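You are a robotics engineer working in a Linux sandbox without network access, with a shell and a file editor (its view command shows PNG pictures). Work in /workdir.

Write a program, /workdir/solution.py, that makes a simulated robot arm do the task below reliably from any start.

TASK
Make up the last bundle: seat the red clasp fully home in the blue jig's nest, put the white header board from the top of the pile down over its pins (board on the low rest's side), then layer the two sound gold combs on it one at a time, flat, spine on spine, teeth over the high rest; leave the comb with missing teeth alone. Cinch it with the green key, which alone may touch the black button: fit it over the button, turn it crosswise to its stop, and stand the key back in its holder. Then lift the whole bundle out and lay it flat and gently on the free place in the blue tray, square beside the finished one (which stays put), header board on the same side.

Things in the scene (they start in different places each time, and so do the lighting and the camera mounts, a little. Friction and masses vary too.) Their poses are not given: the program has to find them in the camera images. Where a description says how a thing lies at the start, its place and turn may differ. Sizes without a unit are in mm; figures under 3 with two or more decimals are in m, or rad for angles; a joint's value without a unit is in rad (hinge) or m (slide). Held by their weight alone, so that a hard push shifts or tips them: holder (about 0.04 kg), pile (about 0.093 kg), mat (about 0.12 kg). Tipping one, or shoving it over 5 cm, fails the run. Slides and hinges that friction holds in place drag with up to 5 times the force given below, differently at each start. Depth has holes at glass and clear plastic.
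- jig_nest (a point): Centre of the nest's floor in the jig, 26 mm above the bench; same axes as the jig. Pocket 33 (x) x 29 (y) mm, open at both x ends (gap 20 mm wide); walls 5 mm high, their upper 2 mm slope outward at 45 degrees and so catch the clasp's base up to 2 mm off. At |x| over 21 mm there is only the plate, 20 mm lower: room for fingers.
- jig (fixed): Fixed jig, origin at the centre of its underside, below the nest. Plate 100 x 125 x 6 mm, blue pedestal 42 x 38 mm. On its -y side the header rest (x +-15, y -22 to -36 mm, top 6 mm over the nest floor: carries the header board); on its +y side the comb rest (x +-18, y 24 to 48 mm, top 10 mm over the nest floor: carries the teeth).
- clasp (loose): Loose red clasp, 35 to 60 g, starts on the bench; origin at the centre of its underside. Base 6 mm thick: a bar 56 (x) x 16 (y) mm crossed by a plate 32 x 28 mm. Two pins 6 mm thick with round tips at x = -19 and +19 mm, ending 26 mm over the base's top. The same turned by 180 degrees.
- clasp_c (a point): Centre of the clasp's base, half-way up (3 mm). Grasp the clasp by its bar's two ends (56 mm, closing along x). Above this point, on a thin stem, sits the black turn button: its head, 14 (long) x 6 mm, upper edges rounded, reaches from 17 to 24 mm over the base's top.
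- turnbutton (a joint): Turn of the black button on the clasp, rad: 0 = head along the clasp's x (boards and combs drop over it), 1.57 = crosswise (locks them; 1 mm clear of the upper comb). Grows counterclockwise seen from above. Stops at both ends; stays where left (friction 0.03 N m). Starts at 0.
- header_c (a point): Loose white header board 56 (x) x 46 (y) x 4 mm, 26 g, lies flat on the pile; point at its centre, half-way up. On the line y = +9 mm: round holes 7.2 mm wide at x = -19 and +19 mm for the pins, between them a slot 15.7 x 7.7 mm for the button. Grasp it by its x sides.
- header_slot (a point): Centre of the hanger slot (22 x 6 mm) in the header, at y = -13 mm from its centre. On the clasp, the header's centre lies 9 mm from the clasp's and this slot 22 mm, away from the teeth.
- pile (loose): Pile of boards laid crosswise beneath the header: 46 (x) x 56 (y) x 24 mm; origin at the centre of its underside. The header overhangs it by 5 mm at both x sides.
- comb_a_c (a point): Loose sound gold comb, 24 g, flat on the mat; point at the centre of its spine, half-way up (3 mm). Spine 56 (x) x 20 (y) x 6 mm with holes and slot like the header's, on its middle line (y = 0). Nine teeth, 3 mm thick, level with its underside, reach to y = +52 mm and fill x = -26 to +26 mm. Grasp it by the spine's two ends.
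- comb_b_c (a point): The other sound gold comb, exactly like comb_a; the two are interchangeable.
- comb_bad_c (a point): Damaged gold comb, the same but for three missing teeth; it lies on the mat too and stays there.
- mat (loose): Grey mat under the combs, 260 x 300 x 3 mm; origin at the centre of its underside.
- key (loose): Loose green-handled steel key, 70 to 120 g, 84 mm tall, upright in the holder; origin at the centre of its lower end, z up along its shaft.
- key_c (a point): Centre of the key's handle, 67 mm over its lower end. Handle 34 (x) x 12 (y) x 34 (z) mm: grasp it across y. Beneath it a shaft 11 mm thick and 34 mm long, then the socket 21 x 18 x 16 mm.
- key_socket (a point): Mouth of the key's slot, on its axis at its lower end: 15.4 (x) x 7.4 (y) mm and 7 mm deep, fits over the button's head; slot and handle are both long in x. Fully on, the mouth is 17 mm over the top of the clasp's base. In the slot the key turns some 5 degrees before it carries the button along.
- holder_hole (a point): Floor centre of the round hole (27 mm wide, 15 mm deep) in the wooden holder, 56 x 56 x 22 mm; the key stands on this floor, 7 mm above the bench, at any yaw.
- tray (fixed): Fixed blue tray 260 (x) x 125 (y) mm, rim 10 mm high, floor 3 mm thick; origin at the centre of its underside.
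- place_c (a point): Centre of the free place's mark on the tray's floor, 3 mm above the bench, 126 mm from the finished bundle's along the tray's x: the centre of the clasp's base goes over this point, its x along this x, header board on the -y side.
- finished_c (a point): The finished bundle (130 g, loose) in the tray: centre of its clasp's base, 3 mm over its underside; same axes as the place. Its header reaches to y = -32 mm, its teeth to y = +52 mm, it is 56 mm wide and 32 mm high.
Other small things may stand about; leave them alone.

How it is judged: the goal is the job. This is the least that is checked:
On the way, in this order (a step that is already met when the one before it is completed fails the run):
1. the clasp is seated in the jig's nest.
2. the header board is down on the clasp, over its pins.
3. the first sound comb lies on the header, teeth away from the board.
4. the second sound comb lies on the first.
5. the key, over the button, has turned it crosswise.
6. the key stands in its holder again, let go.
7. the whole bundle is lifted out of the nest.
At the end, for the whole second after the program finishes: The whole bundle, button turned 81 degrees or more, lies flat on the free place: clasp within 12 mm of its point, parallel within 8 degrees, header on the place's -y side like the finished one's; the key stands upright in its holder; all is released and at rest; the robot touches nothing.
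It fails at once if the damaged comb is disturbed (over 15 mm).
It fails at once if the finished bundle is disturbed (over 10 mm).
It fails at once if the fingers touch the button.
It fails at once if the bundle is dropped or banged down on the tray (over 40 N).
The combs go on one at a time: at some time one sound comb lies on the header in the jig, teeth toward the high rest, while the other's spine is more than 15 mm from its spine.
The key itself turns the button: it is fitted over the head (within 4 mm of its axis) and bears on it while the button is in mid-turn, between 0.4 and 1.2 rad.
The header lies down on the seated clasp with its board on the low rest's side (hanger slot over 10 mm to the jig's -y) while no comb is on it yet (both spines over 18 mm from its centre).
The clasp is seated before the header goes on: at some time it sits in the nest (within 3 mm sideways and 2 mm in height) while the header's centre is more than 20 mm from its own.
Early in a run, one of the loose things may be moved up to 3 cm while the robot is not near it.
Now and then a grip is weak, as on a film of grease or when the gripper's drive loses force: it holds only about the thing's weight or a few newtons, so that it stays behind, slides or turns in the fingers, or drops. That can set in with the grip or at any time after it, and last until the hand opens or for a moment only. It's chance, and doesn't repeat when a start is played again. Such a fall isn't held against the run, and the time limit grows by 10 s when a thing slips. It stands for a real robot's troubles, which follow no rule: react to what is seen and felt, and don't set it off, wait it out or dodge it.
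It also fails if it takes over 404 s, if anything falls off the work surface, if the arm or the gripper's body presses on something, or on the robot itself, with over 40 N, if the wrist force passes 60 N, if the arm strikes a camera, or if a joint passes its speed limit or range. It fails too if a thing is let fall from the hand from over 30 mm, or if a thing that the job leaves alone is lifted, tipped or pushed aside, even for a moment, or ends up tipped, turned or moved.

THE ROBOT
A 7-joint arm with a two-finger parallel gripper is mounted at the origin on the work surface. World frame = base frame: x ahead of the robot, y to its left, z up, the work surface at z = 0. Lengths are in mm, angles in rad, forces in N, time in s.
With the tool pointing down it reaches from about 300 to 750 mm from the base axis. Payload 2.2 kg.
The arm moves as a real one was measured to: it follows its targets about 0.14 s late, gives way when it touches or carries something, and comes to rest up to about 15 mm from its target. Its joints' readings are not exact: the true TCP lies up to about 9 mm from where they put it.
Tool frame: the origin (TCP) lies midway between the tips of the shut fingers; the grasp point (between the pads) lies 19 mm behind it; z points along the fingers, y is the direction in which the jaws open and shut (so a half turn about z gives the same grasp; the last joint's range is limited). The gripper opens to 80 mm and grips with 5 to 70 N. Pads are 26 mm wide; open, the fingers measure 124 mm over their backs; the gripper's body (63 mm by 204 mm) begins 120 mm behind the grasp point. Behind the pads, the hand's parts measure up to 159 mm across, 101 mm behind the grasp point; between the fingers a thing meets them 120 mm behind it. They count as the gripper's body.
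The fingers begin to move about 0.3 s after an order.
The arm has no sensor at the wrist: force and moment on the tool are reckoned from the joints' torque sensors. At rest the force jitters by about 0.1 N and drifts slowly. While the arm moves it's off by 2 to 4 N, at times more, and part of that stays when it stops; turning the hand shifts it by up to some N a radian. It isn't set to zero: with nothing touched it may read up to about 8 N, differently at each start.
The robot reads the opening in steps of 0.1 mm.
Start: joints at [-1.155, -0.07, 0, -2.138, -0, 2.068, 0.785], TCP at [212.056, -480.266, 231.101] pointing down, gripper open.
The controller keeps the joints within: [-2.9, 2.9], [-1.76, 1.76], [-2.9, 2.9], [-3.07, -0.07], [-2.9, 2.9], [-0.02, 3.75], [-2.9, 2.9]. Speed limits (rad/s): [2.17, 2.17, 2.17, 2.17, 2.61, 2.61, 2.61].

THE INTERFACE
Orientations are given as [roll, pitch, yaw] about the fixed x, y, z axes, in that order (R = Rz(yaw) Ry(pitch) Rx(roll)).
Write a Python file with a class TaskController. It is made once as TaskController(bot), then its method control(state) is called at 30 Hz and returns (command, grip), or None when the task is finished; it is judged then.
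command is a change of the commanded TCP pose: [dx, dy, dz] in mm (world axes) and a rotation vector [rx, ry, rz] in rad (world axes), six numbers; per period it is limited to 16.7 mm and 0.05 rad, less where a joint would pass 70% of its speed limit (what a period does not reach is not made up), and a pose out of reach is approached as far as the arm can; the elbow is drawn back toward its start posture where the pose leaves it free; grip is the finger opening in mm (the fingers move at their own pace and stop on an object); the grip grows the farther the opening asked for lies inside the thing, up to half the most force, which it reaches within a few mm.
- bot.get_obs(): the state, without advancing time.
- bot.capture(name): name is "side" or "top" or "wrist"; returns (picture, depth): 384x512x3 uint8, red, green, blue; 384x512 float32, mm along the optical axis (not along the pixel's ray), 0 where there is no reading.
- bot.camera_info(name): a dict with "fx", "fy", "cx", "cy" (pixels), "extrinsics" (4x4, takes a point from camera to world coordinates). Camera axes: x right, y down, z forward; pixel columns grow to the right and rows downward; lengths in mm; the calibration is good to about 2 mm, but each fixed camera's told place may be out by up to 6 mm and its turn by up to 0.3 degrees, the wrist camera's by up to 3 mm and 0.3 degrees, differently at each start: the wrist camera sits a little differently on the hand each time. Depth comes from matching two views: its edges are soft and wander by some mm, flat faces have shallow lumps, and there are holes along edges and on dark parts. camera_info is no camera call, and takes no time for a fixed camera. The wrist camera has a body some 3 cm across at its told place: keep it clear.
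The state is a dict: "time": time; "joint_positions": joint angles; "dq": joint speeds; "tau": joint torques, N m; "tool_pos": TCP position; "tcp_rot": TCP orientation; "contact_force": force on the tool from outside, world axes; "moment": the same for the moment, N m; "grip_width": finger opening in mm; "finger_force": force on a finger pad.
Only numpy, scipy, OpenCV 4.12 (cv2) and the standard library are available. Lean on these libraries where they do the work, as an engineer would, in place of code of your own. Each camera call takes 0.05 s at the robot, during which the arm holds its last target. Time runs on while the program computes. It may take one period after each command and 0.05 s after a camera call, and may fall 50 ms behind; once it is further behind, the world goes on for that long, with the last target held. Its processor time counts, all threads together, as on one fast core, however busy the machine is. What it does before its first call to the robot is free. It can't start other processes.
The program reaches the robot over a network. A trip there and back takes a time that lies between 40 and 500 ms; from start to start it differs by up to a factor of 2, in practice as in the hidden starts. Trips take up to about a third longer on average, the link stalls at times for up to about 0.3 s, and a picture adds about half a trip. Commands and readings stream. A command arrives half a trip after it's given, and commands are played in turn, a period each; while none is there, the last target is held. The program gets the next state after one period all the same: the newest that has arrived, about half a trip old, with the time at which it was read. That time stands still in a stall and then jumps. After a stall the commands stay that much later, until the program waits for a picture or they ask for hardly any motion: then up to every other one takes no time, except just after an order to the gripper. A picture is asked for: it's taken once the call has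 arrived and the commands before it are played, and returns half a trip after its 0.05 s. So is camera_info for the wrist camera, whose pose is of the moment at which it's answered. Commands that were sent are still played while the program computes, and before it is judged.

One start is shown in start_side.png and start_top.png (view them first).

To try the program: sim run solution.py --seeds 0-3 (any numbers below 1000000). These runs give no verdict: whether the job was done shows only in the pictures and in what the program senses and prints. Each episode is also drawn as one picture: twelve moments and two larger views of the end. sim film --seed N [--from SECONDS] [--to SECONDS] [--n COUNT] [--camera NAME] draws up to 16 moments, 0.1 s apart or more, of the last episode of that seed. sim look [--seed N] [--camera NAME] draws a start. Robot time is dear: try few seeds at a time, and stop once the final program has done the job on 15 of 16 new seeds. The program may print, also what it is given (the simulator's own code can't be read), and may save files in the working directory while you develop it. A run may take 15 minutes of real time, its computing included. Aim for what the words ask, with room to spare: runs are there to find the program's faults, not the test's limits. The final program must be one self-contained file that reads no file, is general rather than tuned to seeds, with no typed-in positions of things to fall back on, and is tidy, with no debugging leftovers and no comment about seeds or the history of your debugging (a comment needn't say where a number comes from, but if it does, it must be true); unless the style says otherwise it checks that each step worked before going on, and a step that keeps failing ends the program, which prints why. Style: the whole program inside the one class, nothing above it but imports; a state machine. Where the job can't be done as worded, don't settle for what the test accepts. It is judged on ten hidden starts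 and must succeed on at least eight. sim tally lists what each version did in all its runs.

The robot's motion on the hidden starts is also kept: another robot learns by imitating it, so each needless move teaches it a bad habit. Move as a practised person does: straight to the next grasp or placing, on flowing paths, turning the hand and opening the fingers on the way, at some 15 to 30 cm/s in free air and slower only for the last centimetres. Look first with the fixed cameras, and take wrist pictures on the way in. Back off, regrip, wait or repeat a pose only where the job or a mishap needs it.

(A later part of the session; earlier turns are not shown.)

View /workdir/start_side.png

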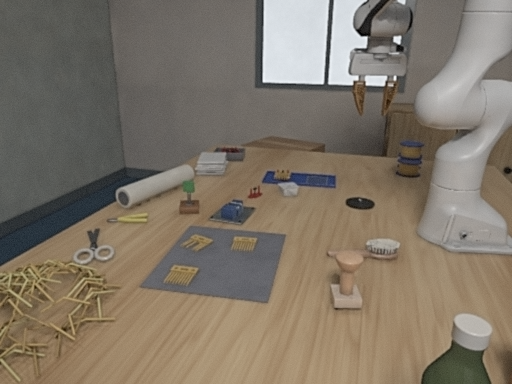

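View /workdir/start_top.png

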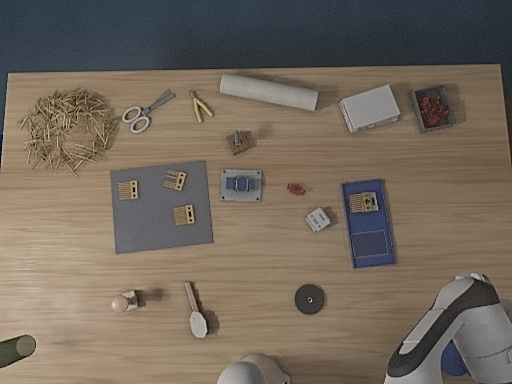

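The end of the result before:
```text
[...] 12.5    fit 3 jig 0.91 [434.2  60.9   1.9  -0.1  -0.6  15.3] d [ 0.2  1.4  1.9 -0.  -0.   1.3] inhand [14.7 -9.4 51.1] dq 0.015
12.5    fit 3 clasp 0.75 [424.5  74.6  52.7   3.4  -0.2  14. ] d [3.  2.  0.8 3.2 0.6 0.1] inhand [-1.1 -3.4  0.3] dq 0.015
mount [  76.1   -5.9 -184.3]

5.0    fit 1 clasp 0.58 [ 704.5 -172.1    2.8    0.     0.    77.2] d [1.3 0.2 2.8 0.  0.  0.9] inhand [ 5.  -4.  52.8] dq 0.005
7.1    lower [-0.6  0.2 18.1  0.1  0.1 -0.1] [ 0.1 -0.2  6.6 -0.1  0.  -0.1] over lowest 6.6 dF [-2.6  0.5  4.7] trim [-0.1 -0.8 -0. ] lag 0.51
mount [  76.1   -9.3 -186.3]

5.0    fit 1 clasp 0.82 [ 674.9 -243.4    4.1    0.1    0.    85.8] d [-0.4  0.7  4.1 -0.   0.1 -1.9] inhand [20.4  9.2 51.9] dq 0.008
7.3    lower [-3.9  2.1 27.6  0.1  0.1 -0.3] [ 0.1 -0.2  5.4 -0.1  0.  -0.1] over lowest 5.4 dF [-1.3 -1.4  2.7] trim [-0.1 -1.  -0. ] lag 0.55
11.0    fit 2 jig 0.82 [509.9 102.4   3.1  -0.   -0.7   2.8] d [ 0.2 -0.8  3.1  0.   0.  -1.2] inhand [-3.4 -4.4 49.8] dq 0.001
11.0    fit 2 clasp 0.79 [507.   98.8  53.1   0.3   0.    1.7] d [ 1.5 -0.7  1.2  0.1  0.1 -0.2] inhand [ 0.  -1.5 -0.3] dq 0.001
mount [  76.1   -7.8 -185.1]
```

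```bash
cd /workdir; cat > gr.py <<'E'
from vt2 import *
for n in sys.argv[1:]:
    D=load(n);L=D['L']
    for k in [e[0] for e in D['E'] if e[2]=='recover']:
        print(n,[e for e in D['E'] if k-150<e[0]<=k]);print(' | '.join('%.1f z%.1f w%.1f f%.0f'%(x[0]['time'],x[0]['tool_pos'][2],x[0]['grip_width'],x[0]['finger_force']) for x in L[max(0,k-100):k+6:3]))
E
python3 gr.py 0 1 2 3; python3 - <<'E'
from vt2 import *
ims=[]
for n in range(4):
    D=load(n)
    for i in range(len(D['V'])-3,len(D['V'])):
        ims.append(overlay(C.make_view(*D['V'][i]),[(f[1],f[3]) for f in D['F'] if f[0]==i],125,480,(265,215)))
grid(ims,3,'pics/a.png')
E
```

View /workdir/pics/a.png

```text
0 [(1321, 4, 'grasp'), (1376, 4, 'carry'), (1405, 4, 'recover')]
51.2 z119.5 w36.0 f0 | 51.3 z119.6 w36.0 f0 | 51.4 z120.5 w36.0 f0 | 51.5 z121.2 w36.0 f0 | 51.6 z121.3 w36.0 f0 | 51.6 z121.3 w36.0 f0 | 52.4 z121.1 w36.0 f0 | 52.5 z121.1 w36.0 f0 | 52.7 z121.1 w36.0 f0 | 52.8 z121.1 w36.0 f0 | 52.9 z121.1 w36.0 f0 | 53.0 z121.1 w36.0 f0 | 53.1 z118.3 w36.0 f0 | 53.2 z113.6 w36.0 f0 | 53.3 z105.7 w36.0 f0 | 53.4 z97.7 w36.0 f0 | 53.5 z88.9 w36.0 f0 | 53.6 z80.0 w36.0 f0 | 53.7 z72.1 w36.0 f0 | 53.8 z66.1 w36.0 f0 | 53.9 z62.6 w36.0 f0 | 54.0 z61.3 w36.0 f0 | 54.1 z61.2 w36.0 f0 | 54.2 z61.2 w36.0 f0 | 54.3 z61.2 w35.9 f0 | 54.4 z61.2 w29.8 f0 | 54.5 z61.2 w16.2 f0 | 54.6 z61.2 w10.1 f35 | 54.7 z61.2 w10.1 f35 | 54.8 z61.2 w11.5 f10 | 54.9 z61.7 w11.6 f8 | 55.0 z70.2 w11.4 f8 | 55.1 z83.5 w10.8 f8 | 55.2 z96.8 w6.5 f0 | 55.3 z112.0 w4.2 f0 | 55.4 z120.8 w4.0 f0
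1 [(180, 0, 'carry'), (251, 0, 'insert'), (252, 0, 'recover')]
8.6 z3.9 w74.0 f1 | 8.7 z3.8 w73.9 f1 | 8.8 z3.8 w74.0 f1 | 8.9 z3.8 w74.0 f1 | 9.0 z3.8 w74.0 f1 | 9.1 z3.7 w74.0 f2 | 9.2 z3.7 w74.0 f2 | 9.3 z3.7 w73.9 f2 | 9.4 z3.9 w73.9 f1 | 9.5 z4.8 w74.0 f0 | 9.6 z4.9 w73.6 f0 | 9.7 z4.6 w67.1 f0 | 9.8 z4.3 w54.1 f4 | 9.9 z4.3 w52.4 f35 | 10.0 z4.3 w52.4 f35 | 10.1 z5.0 w52.4 f35 | 10.2 z7.9 w52.4 f35 | 10.3 z18.0 w52.4 f35 | 10.4 z29.7 w52.4 f35 | 10.5 z42.9 w52.4 f35 | 10.6 z66.3 w52.4 f35 | 10.7 z80.3 w52.4 f35 | 10.8 z93.9 w52.4 f35 | 10.9 z102.4 w52.4 f35 | 11.0 z104.6 w52.4 f35 | 11.1 z104.0 w52.4 f35 | 11.2 z101.9 w52.4 f35 | 11.3 z98.3 w52.4 f35 | 11.4 z92.8 w52.4 f35 | 11.5 z87.1 w52.4 f35 | 11.6 z74.8 w52.4 f35 | 11.7 z67.2 w52.4 f35 | 11.8 z61.3 w52.4 f35 | 11.9 z56.6 w52.4 f35 | 12.7 z53.0 w48.6 f25 | 12.9 z53.0 w48.6 f25
2 [(84, 0, 'grasp'), (165, 0, 'carry'), (186, 0, 'recover')]
5.2 z55.6 w74.0 f0 | 5.3 z55.6 w74.0 f0 | 5.4 z55.6 w74.0 f0 | 5.5 z55.6 w74.0 f0 | 5.6 z55.5 w74.0 f0 | 5.7 z53.9 w74.0 f0 | 5.8 z52.0 w74.0 f0 | 5.9 z47.9 w74.0 f0 | 5.9 z44.2 w74.0 f0 | 6.1 z29.5 w74.0 f0 | 6.2 z22.1 w74.0 f0 | 6.3 z15.6 w74.0 f0 | 6.4 z9.8 w74.0 f0 | 6.5 z7.6 w74.0 f0 | 6.6 z6.9 w74.0 f0 | 6.7 z5.8 w74.0 f0 | 6.8 z4.5 w74.0 f0 | 6.9 z3.4 w74.0 f3 | 7.0 z3.5 w74.0 f2 | 7.1 z3.4 w74.0 f2 | 7.2 z3.3 w74.0 f3 | 7.3 z3.3 w74.0 f3 | 7.4 z3.3 w74.0 f3 | 7.5 z3.3 w74.0 f3 | 7.6 z3.5 w74.0 f2 | 7.7 z4.3 w74.0 f0 | 7.8 z4.6 w73.8 f0 | 7.9 z4.1 w66.4 f0 | 8.0 z4.0 w56.7 f0 | 8.1 z4.1 w52.4 f35 | 8.1 z4.1 w52.4 f35 | 8.2 z4.2 w52.4 f8 | 8.4 z6.7 w54.3 f2 | 8.5 z11.8 w49.9 f0 | 8.6 z22.9 w48.2 f0 | 8.7 z33.8 w48.0 f0
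3 [(165, 0, 'carry'), (235, 0, 'insert'), (294, 0, 'recover')]
9.0 z26.8 w52.4 f35 | 9.1 z41.8 w52.4 f35 | 9.2 z50.0 w52.4 f35 | 9.2 z50.5 w52.4 f35 | 9.3 z54.0 w52.4 f35 | 9.5 z54.1 w52.4 f35 | 9.6 z53.6 w52.4 f35 | 9.7 z53.2 w52.4 f35 | 9.8 z53.2 w52.4 f35 | 9.9 z53.3 w52.4 f35 | 10.0 z53.3 w52.4 f35 | 10.1 z53.3 w52.4 f35 | 10.1 z53.3 w52.4 f35 | 10.2 z53.2 w52.4 f35 | 11.2 z52.9 w52.1 f11 | 11.3 z52.9 w52.1 f11 | 11.4 z52.9 w52.1 f11 | 11.5 z52.9 w52.1 f11 | 11.6 z52.9 w52.1 f11 | 11.7 z52.9 w52.1 f11 | 11.8 z52.6 w52.1 f11 | 11.9 z51.1 w52.1 f11 | 12.0 z49.6 w52.1 f11 | 12.0 z47.6 w52.1 f11 | 12.2 z43.9 w52.1 f11 | 12.2 z40.7 w52.1 f11 | 12.4 z38.0 w52.1 f11 | 12.5 z37.3 w52.1 f11 | 12.6 z37.1 w52.1 f11 | 12.7 z36.4 w52.1 f11 | 12.8 z33.6 w52.1 f11 | 12.9 z30.8 w52.1 f11 | 13.0 z28.7 w52.2 f11 | 13.1 z27.0 w49.8 f24 | 13.2 z27.0 w48.8 f27 | 13.3 z27.0 w48.7 f27
```

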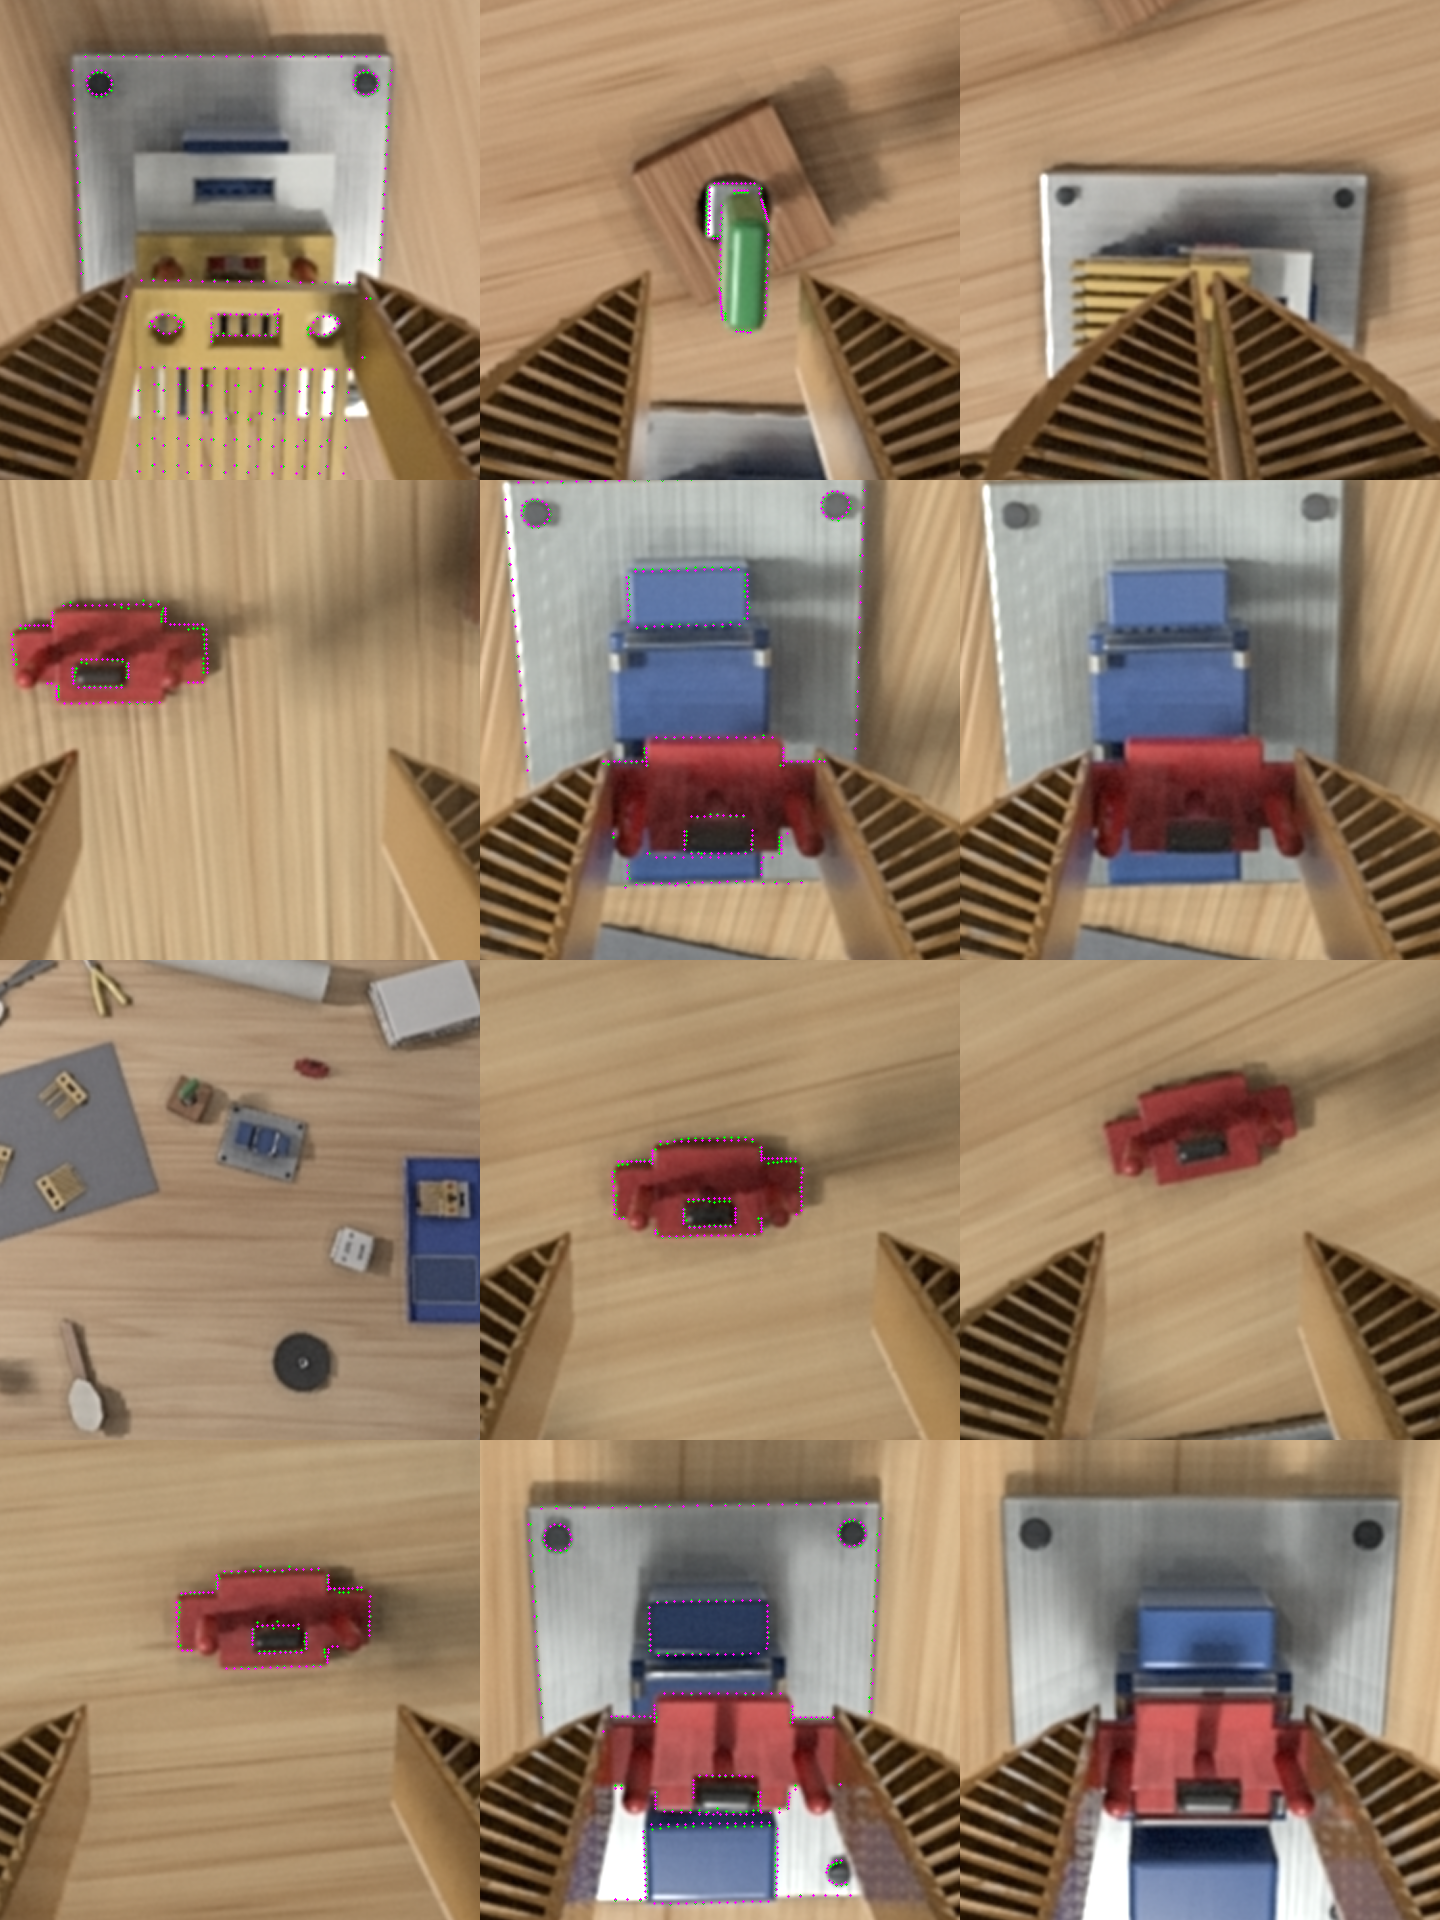

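```bash
cd /workdir; python3 - <<'E'
from ed import *
rep('''        if self.held is not None and state["grip_width"] < self.grip + 1.5:
            self.held = None
            self.enter(self.setback("it left the fingers", "recover"))
''','''        if self.held is not None:
            self.watch_grip()
''')
rep('''    def enter(self, state):''','''    def watch_grip(self):
        """Note when the grip weakens, and break off the current state when the fingers have shut on nothing."""
        force = self.now["finger_force"]
        if force > self.FIRM_FORCE and self.grip_feel == "closing":
            self.grip_feel = "firm"
        elif force < self.FIRM_FORCE and (self.grip_feel == "firm" or self.now["time"] > self.grip_time + 1.5):
            self.grip_feel = "weak"
        if force > 0.5:
            self.known[self.step.name] = self.read_hand(self.now) @ self.held
        elif self.now["grip_width"] < self.grip + 2.5:
            self.held = None
            self.enter(self.setback("it left the fingers", "recover"))

    def enter(self, state):''')
rep("    MAX_SETBACKS = 5\n","    MAX_SETBACKS = 6                                # in one step\n    FIRM_FORCE = 30.0                               # a sound grip presses with 35 N\n")
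rep('''        self.touched_bench = False
''','''        self.grip_feel, self.grip_time = "closing", 0.0
        self.picked_from = None                     # where the held thing lay
        self.button = 0.0                           # the button's turn as last seen
        self.touched_bench = False
''')
rep('''        self.step_index, self.setbacks = 0, 0
''','''        self.step_index = 0
''')
rep("self.step_index, self.setbacks = self.step_index + 1, 0","self.step_index += 1")
rep('''        self.setbacks += 1
        if self.setbacks >''','''        self.step.setbacks += 1
        if self.step.setbacks >''')
rep("seat=seat, **usual | special)","seat=seat,\n                                   setbacks=0, **usual | special)")
rep('''        self.known["mark"] = found["tray"][0]
''','''        self.known["mark"] = found["tray"][0]
''')
rep('''                found += [self.match(view, (kind, side), near, 85, yaws) for side in (-1, 1)]
''','''                found.append(self.match_tray(view, near, yaws))
''')
rep('''    def teeth_shares''','''    def match_tray(self, view, near, yaws):
        """Pose of the free place's mark, turned like the finished bundle, and that bundle's correlation."""
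        mark, _ = self.match(view, "tray", near, 85, yaws)
        finished, score = self.match(view, "bundle", self.apply(mark, [self.PLACE_PITCH, 0, 0]), 22,
                                     self.yaw_of(mark) + np.array([0, np.pi]))
        return mark @ self.pose([0, 0, 0], np.pi * (finished[:3, 0] @ mark[:3, 0] < 0)), score

    def teeth_shares''')
s=open('src/30_vision.py').read();a=s.index("        for side in (-1, 1):\n            at =");b=s.index("        return models")
rep(s[a:b],'''        models["tray"] = [(box(-67, 193, -62.5, 62.5), 0, 7, tray_blue, None), *models["mark"][1:],
                          (box(-28, 28, -42, 42) + [self.PLACE_PITCH, 0], 6, 16, (150, 135, 100), None)]
''')
method('state_approach','''
    def locate(self, view, near, reach):
        """Pose of the step's part within reach of a point, at whatever height it lies, and how well it fits."""
        step = self.step
        yaws = np.arange(0, step.period, 0.2)
        rough, _ = self.match(view, step.part, near, reach, yaws)
        if not step.setbacks:
            return self.fit(view, step.part, rough)
        rough, _ = self.match(view, step.part, self.at_depth(view, step.part, rough, 70)[:3, 3], 12, yaws)
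        return self.fit(view, step.part, rough, tilt=(0.15, 0.15))

    def is_seated(self, part):
        step = self.step
        offset = np.linalg.inv(self.known[step.target]) @ part
        square = step.target == "holder" or abs(self.wrap(self.yaw_of(offset), step.period)) < 0.1
        return (np.hypot(*(offset[:2, 3] - [0, step.aside])) < (4 if step.target == "jig" else 6)
                and abs(offset[2, 3] - step.seat) < 2 and self.tilt_of(offset) < 0.13 and (square or step.part == "key"))

    def look_from_above(self, part):
        """Go over a part, fingers open and ready to grasp it, and take a wrist picture."""
        self.grip = self.step.opening
        above = self.grasp_aim(self.pose(part[:3, 3], self.yaw_of(part)))
        above[2] = max(part[2, 3] + self.step.top + 30, 55)
        if self.step.setbacks:
            above[2] = max(above[2] + 15, self.clear_heights(above[None])[0])
        yield from self.travel(above)
        return (yield from self.wrist_view(0.2))

    def state_approach(self):
        """Go over the part and locate it with the wrist camera."""
        step = self.step
        view = yield from self.look_from_above(self.known[step.name])
        part, agreement = self.locate(view, self.known[step.name][:3, 3], 40 if step.part == "comb" else 60)
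        if agreement < 0.42 or not self.is_wanted(view, part):
            return self.setback("it is not where it was", "search")
        self.known[step.name] = part
        if step.setbacks and self.is_seated(part) and not self.on_button(part):
            return self.finish_step()
        if step.part == "key" and not step.setbacks:
            self.known["holder"] = self.pose(part[:3, 3] - [0, 0, 7])
        if step.part == "bundle" and np.linalg.norm((part - self.known["jig"])[:2, 3]) < 6:
            self.button = self.button_turn(view, part)
            print("button", np.degrees(self.button))
            if self.button < np.radians(83):
                self.step_index -= 2
                return self.setback("the button is not crosswise", "approach")
        return "grasp"

    def is_wanted(self, view, part):
        """False for the damaged comb, for a comb that is already in the bundle and for the finished bundle."""
        step = self.step
        in_tray = self.apply(np.linalg.inv(self.known["mark"]), part[:3, 3])
        if np.hypot(abs(in_tray[0]) - self.PLACE_PITCH, in_tray[1]) < 30:
            return False
        if step.part != "comb":
            return True
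        in_jig = self.apply(np.linalg.inv(self.known["jig"]), part[:3, 3])
        layered = np.hypot(*in_jig[:2]) < 5 and in_jig[2] < step.seat - 3
        return not layered and self.teeth_shares(view, part).min() > 0.4

    def on_button(self, part):
        return (self.step.part, self.step.target) == ("key", "jig") and self.is_seated(part)

    def finish_step(self):
        if self.step.part == "bundle":
            return "done"
        self.known["bundle"] = self.known["jig"] @ self.pose([0, 0, self.steps[0].seat])
        return self.next_step("approach")
''')
rep('''        self.grip = step.width - 8
        yield from self.glide(goal, 0.3)
        yield from self.pause(0.4)
''','''        yield from self.close_fingers(goal)
        self.picked_from = part
''')
rep('''        if not self.placing_yaws(self.known[step.target], self.yaw_of(hand) - self.yaw_of(hand @ self.held), 0.09):
            return "swivel"
''','''        if self.on_button(part):
            return "turn"
        grip_yaw = self.yaw_of(hand) - self.yaw_of(hand @ self.held)
        if step.part != "key" and not self.placing_yaws(self.known[step.target], grip_yaw, 0.09):
            return "swivel"
''')
rep('''    def let_go(self''','''    def close_fingers(self, aim):
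        """Grip, easing to the given aim meanwhile."""
        self.grip, self.grip_feel, self.grip_time = self.step.width - 9, "closing", self.now["time"]
        yield from self.glide(aim, 0.3)
        yield from self.pause(0.4)

    def regrip(self):
        """Renew a weak grip on a thing that is supported."""
        held, self.held, self.grip = self.held, None, self.step.width + 8
        yield from self.pause(0.5)
        yield from self.close_fingers(self.aim)
        self.held = held

    def let_go(self''')
rep('''[0, -self.MARK_OFFSET / 2 if step.target == "mark" else 0, step.entry]''','[0, step.aside, step.entry]')
rep("period=2 * np.pi, weight=0.25)","period=2 * np.pi,\n                         weight=0.25, aside=0)")
rep("top=22, weight=1.2)","top=22, weight=1.2, aside=-5)")
rep("    MARK_OFFSET = 10                                # the painted mark's centre lies this far +y of the clasps' line\n","")
rep('''        yaws = self.reachable_yaws(target[:3, 3], self.yaw_of(target) + grip_yaw, self.step.period, spare)
        if self.step.part == "key":
            return [y for y in yaws if self.wrist_angle([*target[:3, 3], y + 1.85]) > -self.WRIST_RANGE]
        return yaws
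''','''        point, yaw = target[:3, 3], self.yaw_of(target) + grip_yaw
        if self.step.part != "key":
            return self.reachable_yaws(point, yaw, self.step.period, spare)
        return [y for y in self.reachable_yaws(point, yaw + self.button, np.pi)
                if self.wrist_angle([*point, y - self.button + 1.85]) > -self.WRIST_RANGE]
''')
rep('''        if target_agreement < 0.4 or part_agreement < 0.4:
            return self.give_up("not seen")
        self.known[step.target], self.held = target, np.linalg.inv(view.hand) @ part
''','''        if target_agreement < 0.4:
            target, target_agreement = self.fit(view, in_sight, self.levelled(view, self.known[step.target]), slack=45)
        if target_agreement < 0.4:
            return self.setback(f"the {step.target} is not in sight", "carry")
        if part_agreement < 0.4:
            return self.setback("it hangs askew in the fingers", "put_back")
        if self.jig_sighting is None:
            # The jig shows how far the top camera's frame is from the arm's own.
            offset = (target - self.known["jig"])[:2, 3]
            self.skyline[:, :2] += offset
            for T in self.known.values():
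                T[:2, 3] += offset
        self.known[step.target], self.held = target, np.linalg.inv(view.hand) @ part
''')
rep('''    def measure_held(self''','''    def state_put_back(self):
        """Lay the part down where it was taken, to grasp it afresh."""
        goal = self.grasp_aim(self.picked_from, 0.11)
        yield from self.travel(goal + 50 * self.UP)
        yield from self.let_go((yield from self.lower_until_stopped(goal[2], 30, 12)))
        return "approach"

    def measure_held(self''')
rep('''            return self.setback(f"it stopped {height - goal[2]:.0f} mm short of its seat", "carry")
''','''            return self.setback(f"it stopped {height - goal[2]:.0f} mm short of its seat", "carry")
        if height < goal[2] - 2.5:
            self.grip_feel = "weak"
''')
rep('''        start = self.aim + (self.now["tool_pos"][2] - 0.5 - self.aim[2]) * self.UP
''','''        start = self.aim + (self.now["tool_pos"][2] - 0.5 - self.aim[2]) * self.UP
        if self.grip_feel == "weak":
            yield from self.glide(start, 0.2)
            yield from self.regrip()
''')
rep('''        return self.next_step("carry")''','''        if self.grip_feel == "weak":
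            return self.setback("the grip gave way in the turn", "turn")
        return self.next_step("carry")''')
method('state_release','''
    def state_release(self):
        """Let go. The seat was felt through a firm grip; otherwise, and at the very end, look at the result."""
        step = self.step
        yield from self.let_go(self.now["tool_pos"][2] - 0.5)
        if self.grip_feel == "firm" and step.part != "bundle":
            return self.finish_step()
        view = yield from self.look_from_above(self.known[step.name])
        part, agreement = self.locate(view, self.known[step.name][:3, 3], 15)
        if agreement > 0.4 and self.is_seated(part):
            return self.finish_step()
        return self.setback("it does not lie as it should", "approach")
''')
method('state_recover','''
    def state_recover(self):
        """Brake, and work out where the lost part has most likely come to lie."""
        step = self.step
        self.grip = step.opening
        pace = 0.4 * (self.aim - self.smoothed[1, :5])
        yield from self.follow(self.aim + np.outer(np.cumsum(np.linspace(0.9, 0.1, 8)), pace))
        point, yaw = self.known[step.name][:3, 3] * [1, 1, 0], self.yaw_of(self.known[step.name])
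        for support in (self.picked_from[:3, 3], self.apply(self.known[step.target], [0, 0, step.seat])):
            if np.linalg.norm((point - support)[:2]) < 25:
                point = support
        self.known[step.name] = self.pose(point, yaw)
        return "approach"

    def state_search(self):
        """Look for the part from higher up."""
        step = self.step
        near = self.known[step.name][:3, 3] * [1, 1, 0]
        self.grip = 80.0
        yield from self.travel(np.r_[near[:2], 150 + 20 * step.setbacks, self.aim[3], 0])
        view = yield from self.wrist_view(0.2)
        spots = near + np.array([(x, y, 0) for x in (-100, 0, 100) for y in (-100, 0, 100)])
        found = [self.locate(view, spot, 55) for spot in spots]
        found = [(agreement, part) for part, agreement in found if agreement > 0.45 and self.is_wanted(view, part)]
        if not found:
            return self.give_up("it is nowhere to be seen lying right side up")
        self.known[step.name] = max(found, key=lambda f: f[0])[1]
        return "approach"
''')
rep('''        face, depths = self.face_depths(view, kind, start)
        if len(face) > 10:
            ratio = np.median(depths / self.project(view, self.apply(start, face))[1])
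            start = self.shifted(start, np.r_[(ratio - 1) * (self.apply(start, face).mean(0) - view.camera[:3, 3]), 0, 0, 0])
        start = self.snap(view, kind, start, slack)
''','''        start = self.snap(view, kind, self.at_depth(view, kind, start, 12), slack)
''')
rep("def face_depths(self, view, kind, T):","def face_depths(self, view, kind, T, within=12):")
rep('''< 12
        return points[seen], depths[seen]
''','''< within
        return points[seen], depths[seen]

    def at_depth(self, view, kind, T, within):
        """T moved along the line of sight, by less than within, to where the depth picture has it."""
        face, depths = self.face_depths(view, kind, T, within)
        if len(face) < 10:
            return T
        face = self.apply(T, face)
        ratio = np.median(depths / self.project(view, face)[1])
        return self.shifted(T, np.r_[(ratio - 1) * (face.mean(0) - view.camera[:3, 3]), 0, 0, 0])
''')
E
cat > toptest.py <<'E'
from vt2 import *
import glob
views=[]
for f in sorted(glob.glob('d/run*.pk')):
    a=pickle.load(open(f,'rb'))['V'][0];views.append((f,C.make_view(*a)))
for f in sorted(glob.glob('pics/look_*.png'))[1:]:
    views.append((f,C.make_view(cv2.imread(f)[...,::-1],o['top'][1],o['top_i'],o['top_i']['extrinsics'])))
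for f,v in views:
    s=f[-11:]
    for k in ('clasp','header','comb','key','jig','tray'):
        r=C.search(v,k);s+=' |%s '%k[:2]+' '.join('%.2f'%x[1] for x in r[:4 if k=='comb' else 2])
        if r and k in('header','jig','tray'):s+=' %4.0f'%np.degrees(C.yaw_of(r[0][0]))
        if k=='comb':s+=' '+str(np.sort([C.teeth_shares(v,T).sum() for T,_ in r[:3]]).round(1))
    print(s)
E
python3 toptest.py
```

```text
d/run0.pk |cl 0.88 |he 0.81   10 |co 0.85 0.85 0.76 [ 6.6  9.8 10.2] |ke 0.72 |ji 0.88 0.44  -16 |tr 0.92   -2
d/run1.pk |cl 0.89 |he 0.81 0.20  -10 |co 0.82 0.82 0.73 [5.8 8.2 8.9] |ke 0.69 0.41 |ji 0.64   14 |tr 0.89   -2
d/run2.pk |cl 0.87 |he 0.81  -16 |co 0.84 0.83 0.77 [6.  9.4 9.9] |ke 0.60 |ji 0.59 0.58    0 |tr 0.91   -2
d/run3.pk |cl 0.82 |he 0.85    4 |co 0.85 0.83 0.73 [6.7 9.5 9.9] |ke 0.63 |ji 0.80 0.57    2 |tr 0.90    0
look_10.png |cl 0.85 |he 0.84    2 |co 0.84 0.84 0.76 [5.6 8.9 9.1] |ke  |ji 0.74 0.46  -14 |tr 0.90   -2
look_11.png |cl 0.84 |he 0.78    6 |co 0.85 0.84 0.75 [6.5 9.4 9.5] |ke 0.66 |ji 0.61 0.46  -14 |tr 0.88   -2
look_12.png |cl 0.86 |he 0.82  -44 |co 0.84 0.82 0.71 [ 5.7  9.9 10. ] |ke 0.61 |ji 0.78 0.54  -16 |tr 0.89   -4
look_13.png |cl 0.87 |he 0.84    0 |co 0.85 0.79 [8.7 9.1] |ke 0.38 |ji 0.78 0.42   -8 |tr 0.90   -2
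/look_2.png |cl 0.86 |he 0.81  -20 |co 0.84 0.82 0.77 [ 6.   9.7 10.5] |ke 0.60 |ji 0.57 0.57   -2 |tr 0.91   -2
/look_3.png |cl 0.82 |he 0.84    0 |co 0.85 0.83 0.73 [6.6 9.3 9.8] |ke 0.63 |ji 0.78 0.57    0 |tr 0.89   -2
/look_4.png |cl 0.87 |he 0.80   24 |co 0.80 0.79 0.73 [6.2 9.5 9.6] |ke 0.64 |ji 0.85 0.51  -16 |tr 0.90   -4
/look_5.png |cl 0.83 |he 0.78 0.15  -10 |co 0.85 0.84 0.77 [ 5.4 10.1 10.8] |ke 0.62 |ji 0.64 0.60   86 |tr 0.90   -4
/look_6.png |cl 0.89 |he 0.84 0.53   -8 |co 0.87 0.78 0.77 [5.5 7.5 8.7] |ke  |ji 0.48   86 |tr 0.90    2
/look_7.png |cl 0.85 |he 0.85   -8 |co 0.85 0.83 0.77 [5.7 8.3 8.9] |ke 0.69 |ji 0.75 0.37   10 |tr 0.91   -2
/look_8.png |cl 0.85 |he 0.83    2 |co 0.83 0.76 0.72 [5.  8.  8.5] |ke 0.62 |ji 0.77 0.50  -16 |tr 0.92   -2
/look_9.png |cl 0.82 |he 0.77 0.24   14 |co 0.82 0.82 0.74 [ 5.9  8.7 10.1] |ke 0.58 |ji 0.71 0.50    8 |tr 0.87   -4
```

```bash
cd /workdir; cat > v4.py <<'E'
from vt2 import *
rows=[]
for n in (2,5,6,10,13):
    v=C.make_view(cv2.imread(f'pics/look_{n}.png')[...,::-1],o['top'][1],o['top_i'],o['top_i']['extrinsics'])
    l,r,y=cv2.split(v.tones);m=np.zeros((384,512,3),'u1');g=cv2.medianBlur(np.uint8(abs(y)<.1),41)>0;m[g]=70;m[g&(y>.17)]=(0,200,255);m[r+y<-.25]=(255,0,0);m[(r<-.1)&(y>.1)]=(0,255,0);m[r>.42]=(0,0,255)
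    im=v.rgb[...,::-1].astype('u1').copy();im=cv2.resize(im,None,fx=2,fy=2);m=cv2.resize(m,None,fx=2,fy=2,interpolation=0)
    for T,s in C.search(v,'jig'):
        for p in C.models['jig']:cv2.polylines(im,[np.int32(C.project(v,C.apply(T,np.c_[p[0],p[0][:,0]*0+p[2]]))[0]*2+1)],True,(0,255,0))
    print(n,[np.round(b[:2]) for b in C.blobs(v,'blue',30,(100,6000))],[np.round(b[:2]) for b in C.blobs(v,'green',75,(10,6000))])
    rows.append(np.hstack([im[200:600,100:900],m[200:600,100:900]]))
cv2.imwrite('pics/a.png',np.vstack(rows))
E
python3 v4.py
```

View /workdir/pics/a.png

```text
2 [array([567., -88.]), array([  52., -546.])] [array([635.,  19.])]
5 [array([444.,  -1.]), array([  66., -567.])] [array([699.,   7.])]
6 [array([  41., -533.])] [array([670., -54.])]
10 [array([492., 109.]), array([482.,  74.]), array([  72., -510.])] [array([624.,  -6.])]
13 [array([550., -27.]), array([544., -63.]), array([  72., -552.])] [array([711.,  93.]), array([133., 655.]), array([100., 639.])]
```

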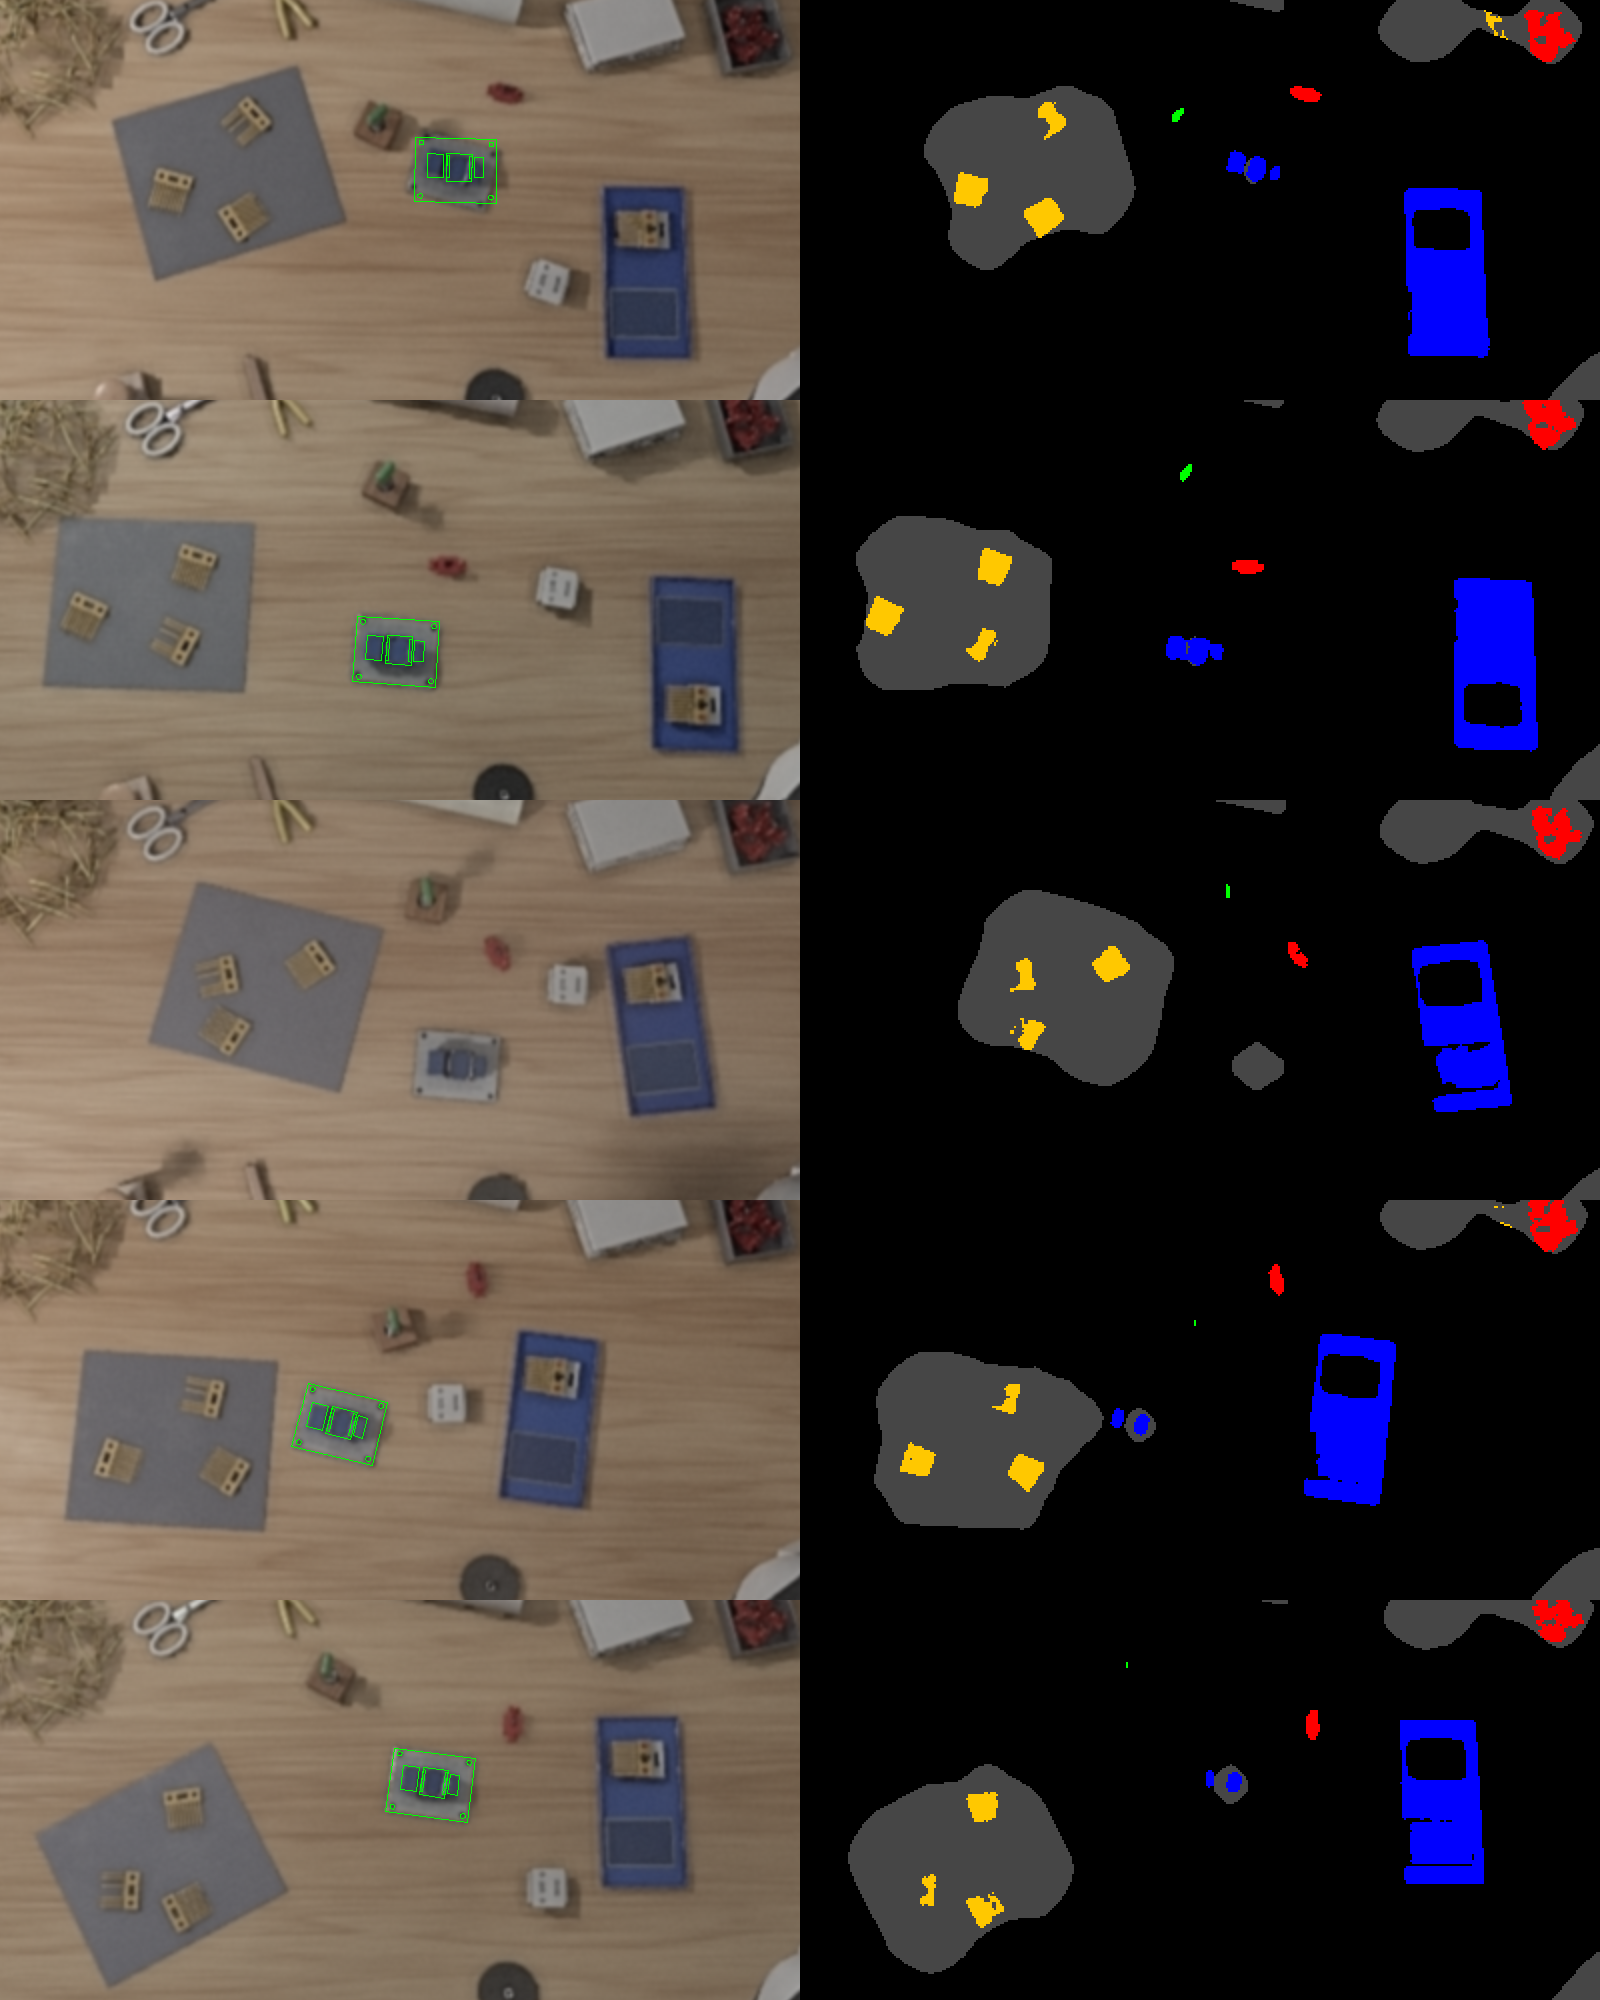

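```bash
cd /workdir; python3 - <<'E'
from ed import *
method('blobs','''
    def blobs(self, view, colour, z, area):
        """Centres, at height z and within reach, of the patches of a colour whose area (mm^2) is in range."""
        light, red, yellow = cv2.split(view.tones)
        if colour == "gold":
            on_grey = cv2.medianBlur(np.uint8(abs(yellow) < 0.1), 41) > 0
            masks = [(yellow > 0.15) & on_grey, yellow > 0.12, yellow > 0.2]
        elif colour == "white":
            masks = [(abs(red + yellow) < level) & (light > np.median(light)) for level in (0.12, 0.2)]
        else:
            strength, levels = {"red": (red, (0.3, 0.42)), "green": (np.minimum(-red, yellow - 0.1), (-0.03, 0.04)),
                                "blue": (-red - yellow, (0.05, 0.15, 0.28))}[colour]
            masks = [strength > level for level in levels]
        found = []
        for mask in masks:
            _, _, stats, centres = cv2.connectedComponentsWithStats(
                cv2.morphologyEx(np.uint8(mask), cv2.MORPH_CLOSE, np.ones((3, 3))))
            points = self.on_level(view, centres[1:], z)
            sizes = stats[1:, cv2.CC_STAT_AREA] * (self.project(view, points)[1] / view.focal[0]) ** 2
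            in_reach = (points[:, 0] > 170) & (np.hypot(points[:, 0], points[:, 1]) < 820)
            found.extend(points[(sizes > area[0]) & (sizes < area[1]) & in_reach])
        return [p for i, p in enumerate(found) if all(np.linalg.norm(p - other) > 22 for other in found[:i])]
''')
rep('''        around = pixel + per_mm * np.mgrid[-55:56:10, -55:56:10].reshape(2, -1).T
''','''        radius = max(np.linalg.norm(prism[0], axis=1).max() for prism in self.models[kind])
        around = pixel + per_mm * (0.8 * radius + 8) * np.c_[np.cos(np.arange(44)), np.sin(np.arange(44))]
''')
rep('(900, 5000), 360), "key": ("green", 75, 7, (120, 2000)','(600, 5000), 360), "key": ("green", 75, 7, (80, 2000)')
rep('''        info = self.bot.camera_info("top")
        view = self.make_view(*self.bot.capture("top"), info, np.array(info["extrinsics"]))
''','''        view = self.top_view(*self.bot.capture("top"), self.bot.camera_info("top"))
''')
rep('''    @staticmethod
    def tones''','''    def top_view(self, picture, depth, info):
        """The top picture, balanced so that the bench has its usual colour."""
        gain = self.BENCH_COLOUR / np.median(picture[90:330, 60:400].reshape(-1, 3), 0)
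        return self.make_view(picture * gain, depth, info, np.array(info["extrinsics"]))

    @staticmethod
    def tones''')
rep("    TEETH = range","    BENCH_COLOUR = np.array([142.0, 118.0, 97.0])\n    TEETH = range")
rep('''        missing = [kind''','''        if found["tray"]:
            finished = self.apply(found["tray"][0], [[-self.PLACE_PITCH, 0, 0], [self.PLACE_PITCH, 0, 0]])
            found["comb"] = [T for T in found["comb"] if cdist([T[:3, 3]], finished).min() > 50]
        missing = [kind''')
E
for s in $(seq 14 33); do sim look --seed $s --camera top >/dev/null; done
sed -i "s/C.make_view(\*a)/C.top_view(*a[:3])/; s/C.make_view(cv2/C.top_view(cv2/; s/,o\['top_i'\]\['extrinsics'\]//; s/r=C.search(v,k);/r=[x for x in C.search(v,k) if k!='comb' or x[0][1,3]>-100];/" toptest.py; python3 toptest.py; python3 -c "
import cv2,glob,numpy as np
print(np.mean([np.median(cv2.imread(f)[90:330,60:400].reshape(-1,3),0) for f in glob.glob('pics/look_*')],0))"
```

```text
d/run0.pk |cl 0.87 |he 0.83    6 |co 0.86 0.85 0.76 0.28 [ 7.   9.7 10.2] |ke 0.70 0.25 |ji 0.90  -16 |tr 0.92   -2
d/run1.pk |cl 0.89 |he 0.85 0.21  -10 |co 0.82 0.82 0.72 0.47 [5.8 8.7 9.3] |ke 0.68 |ji 0.84   16 |tr 0.90    6
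d/run2.pk |cl 0.87 |he 0.82  -16 |co 0.83 0.82 0.76 0.34 [6.3 9.3 9.7] |ke 0.52 |ji 0.80  -14 |tr 0.92    0
d/run3.pk |cl 0.83 |he 0.82 0.17    0 |co 0.84 0.83 0.73 0.46 [6.9 9.5 9.7] |ke 0.57 |ji 0.86    4 |tr 0.90    6
look_10.png |cl 0.85 |he 0.85 0.13    0 |co 0.84 0.83 0.76 0.41 [6.  8.9 9.7] |ke 0.67 |ji 0.88  -14 |tr 0.91   -8
look_11.png |cl 0.82 |he 0.79    8 |co 0.85 0.84 0.74 0.29 [6.4 9.8 9.9] |ke 0.61 |ji 0.81  -14 |tr 0.89   -0
look_12.png |cl 0.87 |he 0.80 0.16  -46 |co 0.84 0.82 0.71 0.29 [ 6.2  9.2 10. ] |ke 0.62 |ji 0.85  -16 |tr 0.89  -10
look_13.png |cl 0.87 |he 0.84 0.16    2 |co 0.84 0.79 0.71 0.30 [5.3 8.2 9.3] |ke 0.55 |ji 0.87   -8 |tr 0.90    0
look_14.png |cl 0.89 |he 0.80 0.58  -10 |co 0.84 0.82 0.76 0.32 [ 6.3  9.9 10.3] |ke 0.63 |ji 0.82   12 |tr 0.89    4
look_15.png |cl 0.86 |he 0.81 0.38    2 |co 0.81 0.79 0.72 0.22 [7.2 8.8 9.5] |ke 0.69 |ji 0.87  -18 |tr 0.90  -10
look_16.png |cl 0.85 |he 0.78 0.19   -8 |co 0.85 0.81 0.74 0.29 [ 6.3  9.7 10.2] |ke 0.65 |ji 0.86   -4 |tr 0.90    4
look_17.png |cl 0.89 |he 0.85 0.24    2 |co 0.84 0.83 0.74 0.28 [6.1 8.5 9.1] |ke 0.59 |ji 0.83   -6 |tr 0.90  -10
look_18.png |cl 0.87 |he 0.76 0.55   20 |co 0.83 0.75 0.73 0.38 [5.8 8.6 9. ] |ke 0.72 0.35 |ji 0.85  -16 |tr 0.90   -4
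look_19.png |cl 0.87 |he 0.82   30 |co 0.81 0.78 0.74 0.38 [6.6 8.4 8.4] |ke 0.74 |ji 0.86  -14 |tr 0.91    2
/look_2.png |cl 0.86 |he 0.81 0.55  -18 |co 0.83 0.82 0.77 0.35 [6.3 9.2 9.5] |ke 0.52 |ji 0.79  -16 |tr 0.91    0
look_20.png |cl 0.87 |he 0.85 0.60  -20 |co 0.84 0.83 0.76 0.36 [ 6.9 10.  10.9] |ke 0.66 |ji 0.84    2 |tr 0.90   -8
look_21.png |cl 0.86 |he 0.84 0.17   10 |co 0.83 0.72 0.39 0.26 [ 6.7  8.6 23.8] |ke 0.68 |ji 0.89  -14 |tr 0.90    4
look_22.png |cl 0.87 |he 0.78 0.45   -6 |co 0.89 0.79 0.74 0.15 [5.8 9.  9.3] |ke 0.64 |ji 0.82    6 |tr 0.89    4
look_23.png |cl 0.85 |he 0.78 0.55   24 |co 0.82 0.79 0.79 0.33 [6.7 8.7 9. ] |ke 0.61 |ji 0.87  -16 |tr 0.90   -2
look_24.png |cl 0.88 |he 0.74 0.16  -22 |co 0.84 0.84 0.76 0.33 [5.5 9.  9.8] |ke 0.58 |ji 0.84  178 |tr 0.89    4
look_25.png |cl 0.87 |he 0.80 0.23    4 |co 0.87 0.82 0.74 0.21 [6.1 8.5 9. ] |ke 0.58 |ji 0.82 0.44   -2 |tr 0.87    2
look_26.png |cl 0.88 |he 0.79 0.24   26 |co 0.84 0.79 0.75 0.22 [6.2 9.5 9.9] |ke 0.56 |ji 0.86    6 |tr 0.89    4
look_27.png |cl 0.89 |he 0.82 0.22    4 |co 0.84 0.84 0.76 0.29 [5.3 8.7 9.2] |ke 0.70 |ji 0.83  174 |tr 0.91    2
look_28.png |cl 0.86 |he 0.78   10 |co 0.86 0.80 0.72 0.30 [6.6 9.4 9.7] |ke 0.74 |ji 0.87   10 |tr 0.91   -2
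look_29.png |cl 0.90 |he 0.77 0.19   36 |co 0.86 0.86 0.77 0.43 [5.7 8.4 9.3] |ke 0.59 |ji 0.85   -8 |tr 0.91    8
/look_3.png |cl 0.83 |he 0.83 0.51    4 |co 0.84 0.83 0.72 0.44 [6.8 9.3 9.6] |ke 0.57 |ji 0.86    2 |tr 0.91    4
look_30.png |cl 0.87 |he 0.81 0.24   32 |co 0.82 0.80 0.80 0.22 [6.1 8.6 8.8] |ke 0.61 |ji 0.85    6 |tr 0.90   -6
look_31.png |cl 0.88 |he 0.76 0.19   24 |co 0.84 0.84 0.76 0.30 [ 6.2  9.8 10. ] |ke 0.51 |ji 0.86   -4 |tr 0.91  -10
look_32.png |cl 0.87 |he 0.77 0.51   20 |co 0.84 0.80 0.76 0.23 [ 6.1 10.2 11. ] |ke 0.71 |ji 0.85   -6 |tr 0.92    8
look_33.png |cl 0.87 |he 0.76 0.59  -30 |co 0.86 0.83 0.74 0.42 [6.5 9.6 9.8] |ke 0.65 |ji 0.87  -12 |tr 0.92    6
/look_4.png |cl 0.86 |he 0.80   26 |co 0.79 0.78 0.73 0.29 [6.5 8.9 9.3] |ke 0.59 |ji 0.87 0.35  -16 |tr 0.90    0
/look_5.png |cl 0.84 |he 0.77 0.25  -10 |co 0.84 0.83 0.76 0.25 [ 5.8  9.9 10.7] |ke 0.57 |ji 0.82   -8 |tr 0.91   -4
/look_6.png |cl 0.88 |he 0.84 0.51   -6 |co 0.86 0.78 0.76 0.35 [6.2 7.3 8.4] |ke 0.65 |ji 0.80   -6 |tr 0.91    6
/look_7.png |cl 0.84 |he 0.86   -6 |co 0.85 0.83 0.77 0.36 [6.3 8.2 8.9] |ke 0.71 |ji 0.86   12 |tr 0.92    6
/look_8.png |cl 0.85 |he 0.82 0.16    2 |co 0.83 0.76 0.72 0.29 [5.7 7.9 8.4] |ke 0.64 |ji 0.86  -16 |tr 0.91    6
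/look_9.png |cl 0.82 |he 0.78 0.20   18 |co 0.82 0.82 0.73 0.47 [6.3 8.7 9.7] |ke 0.58 |ji 0.84   10 |tr 0.89   -8
[ 98.21212121 115.75757576 134.6969697 ]
```

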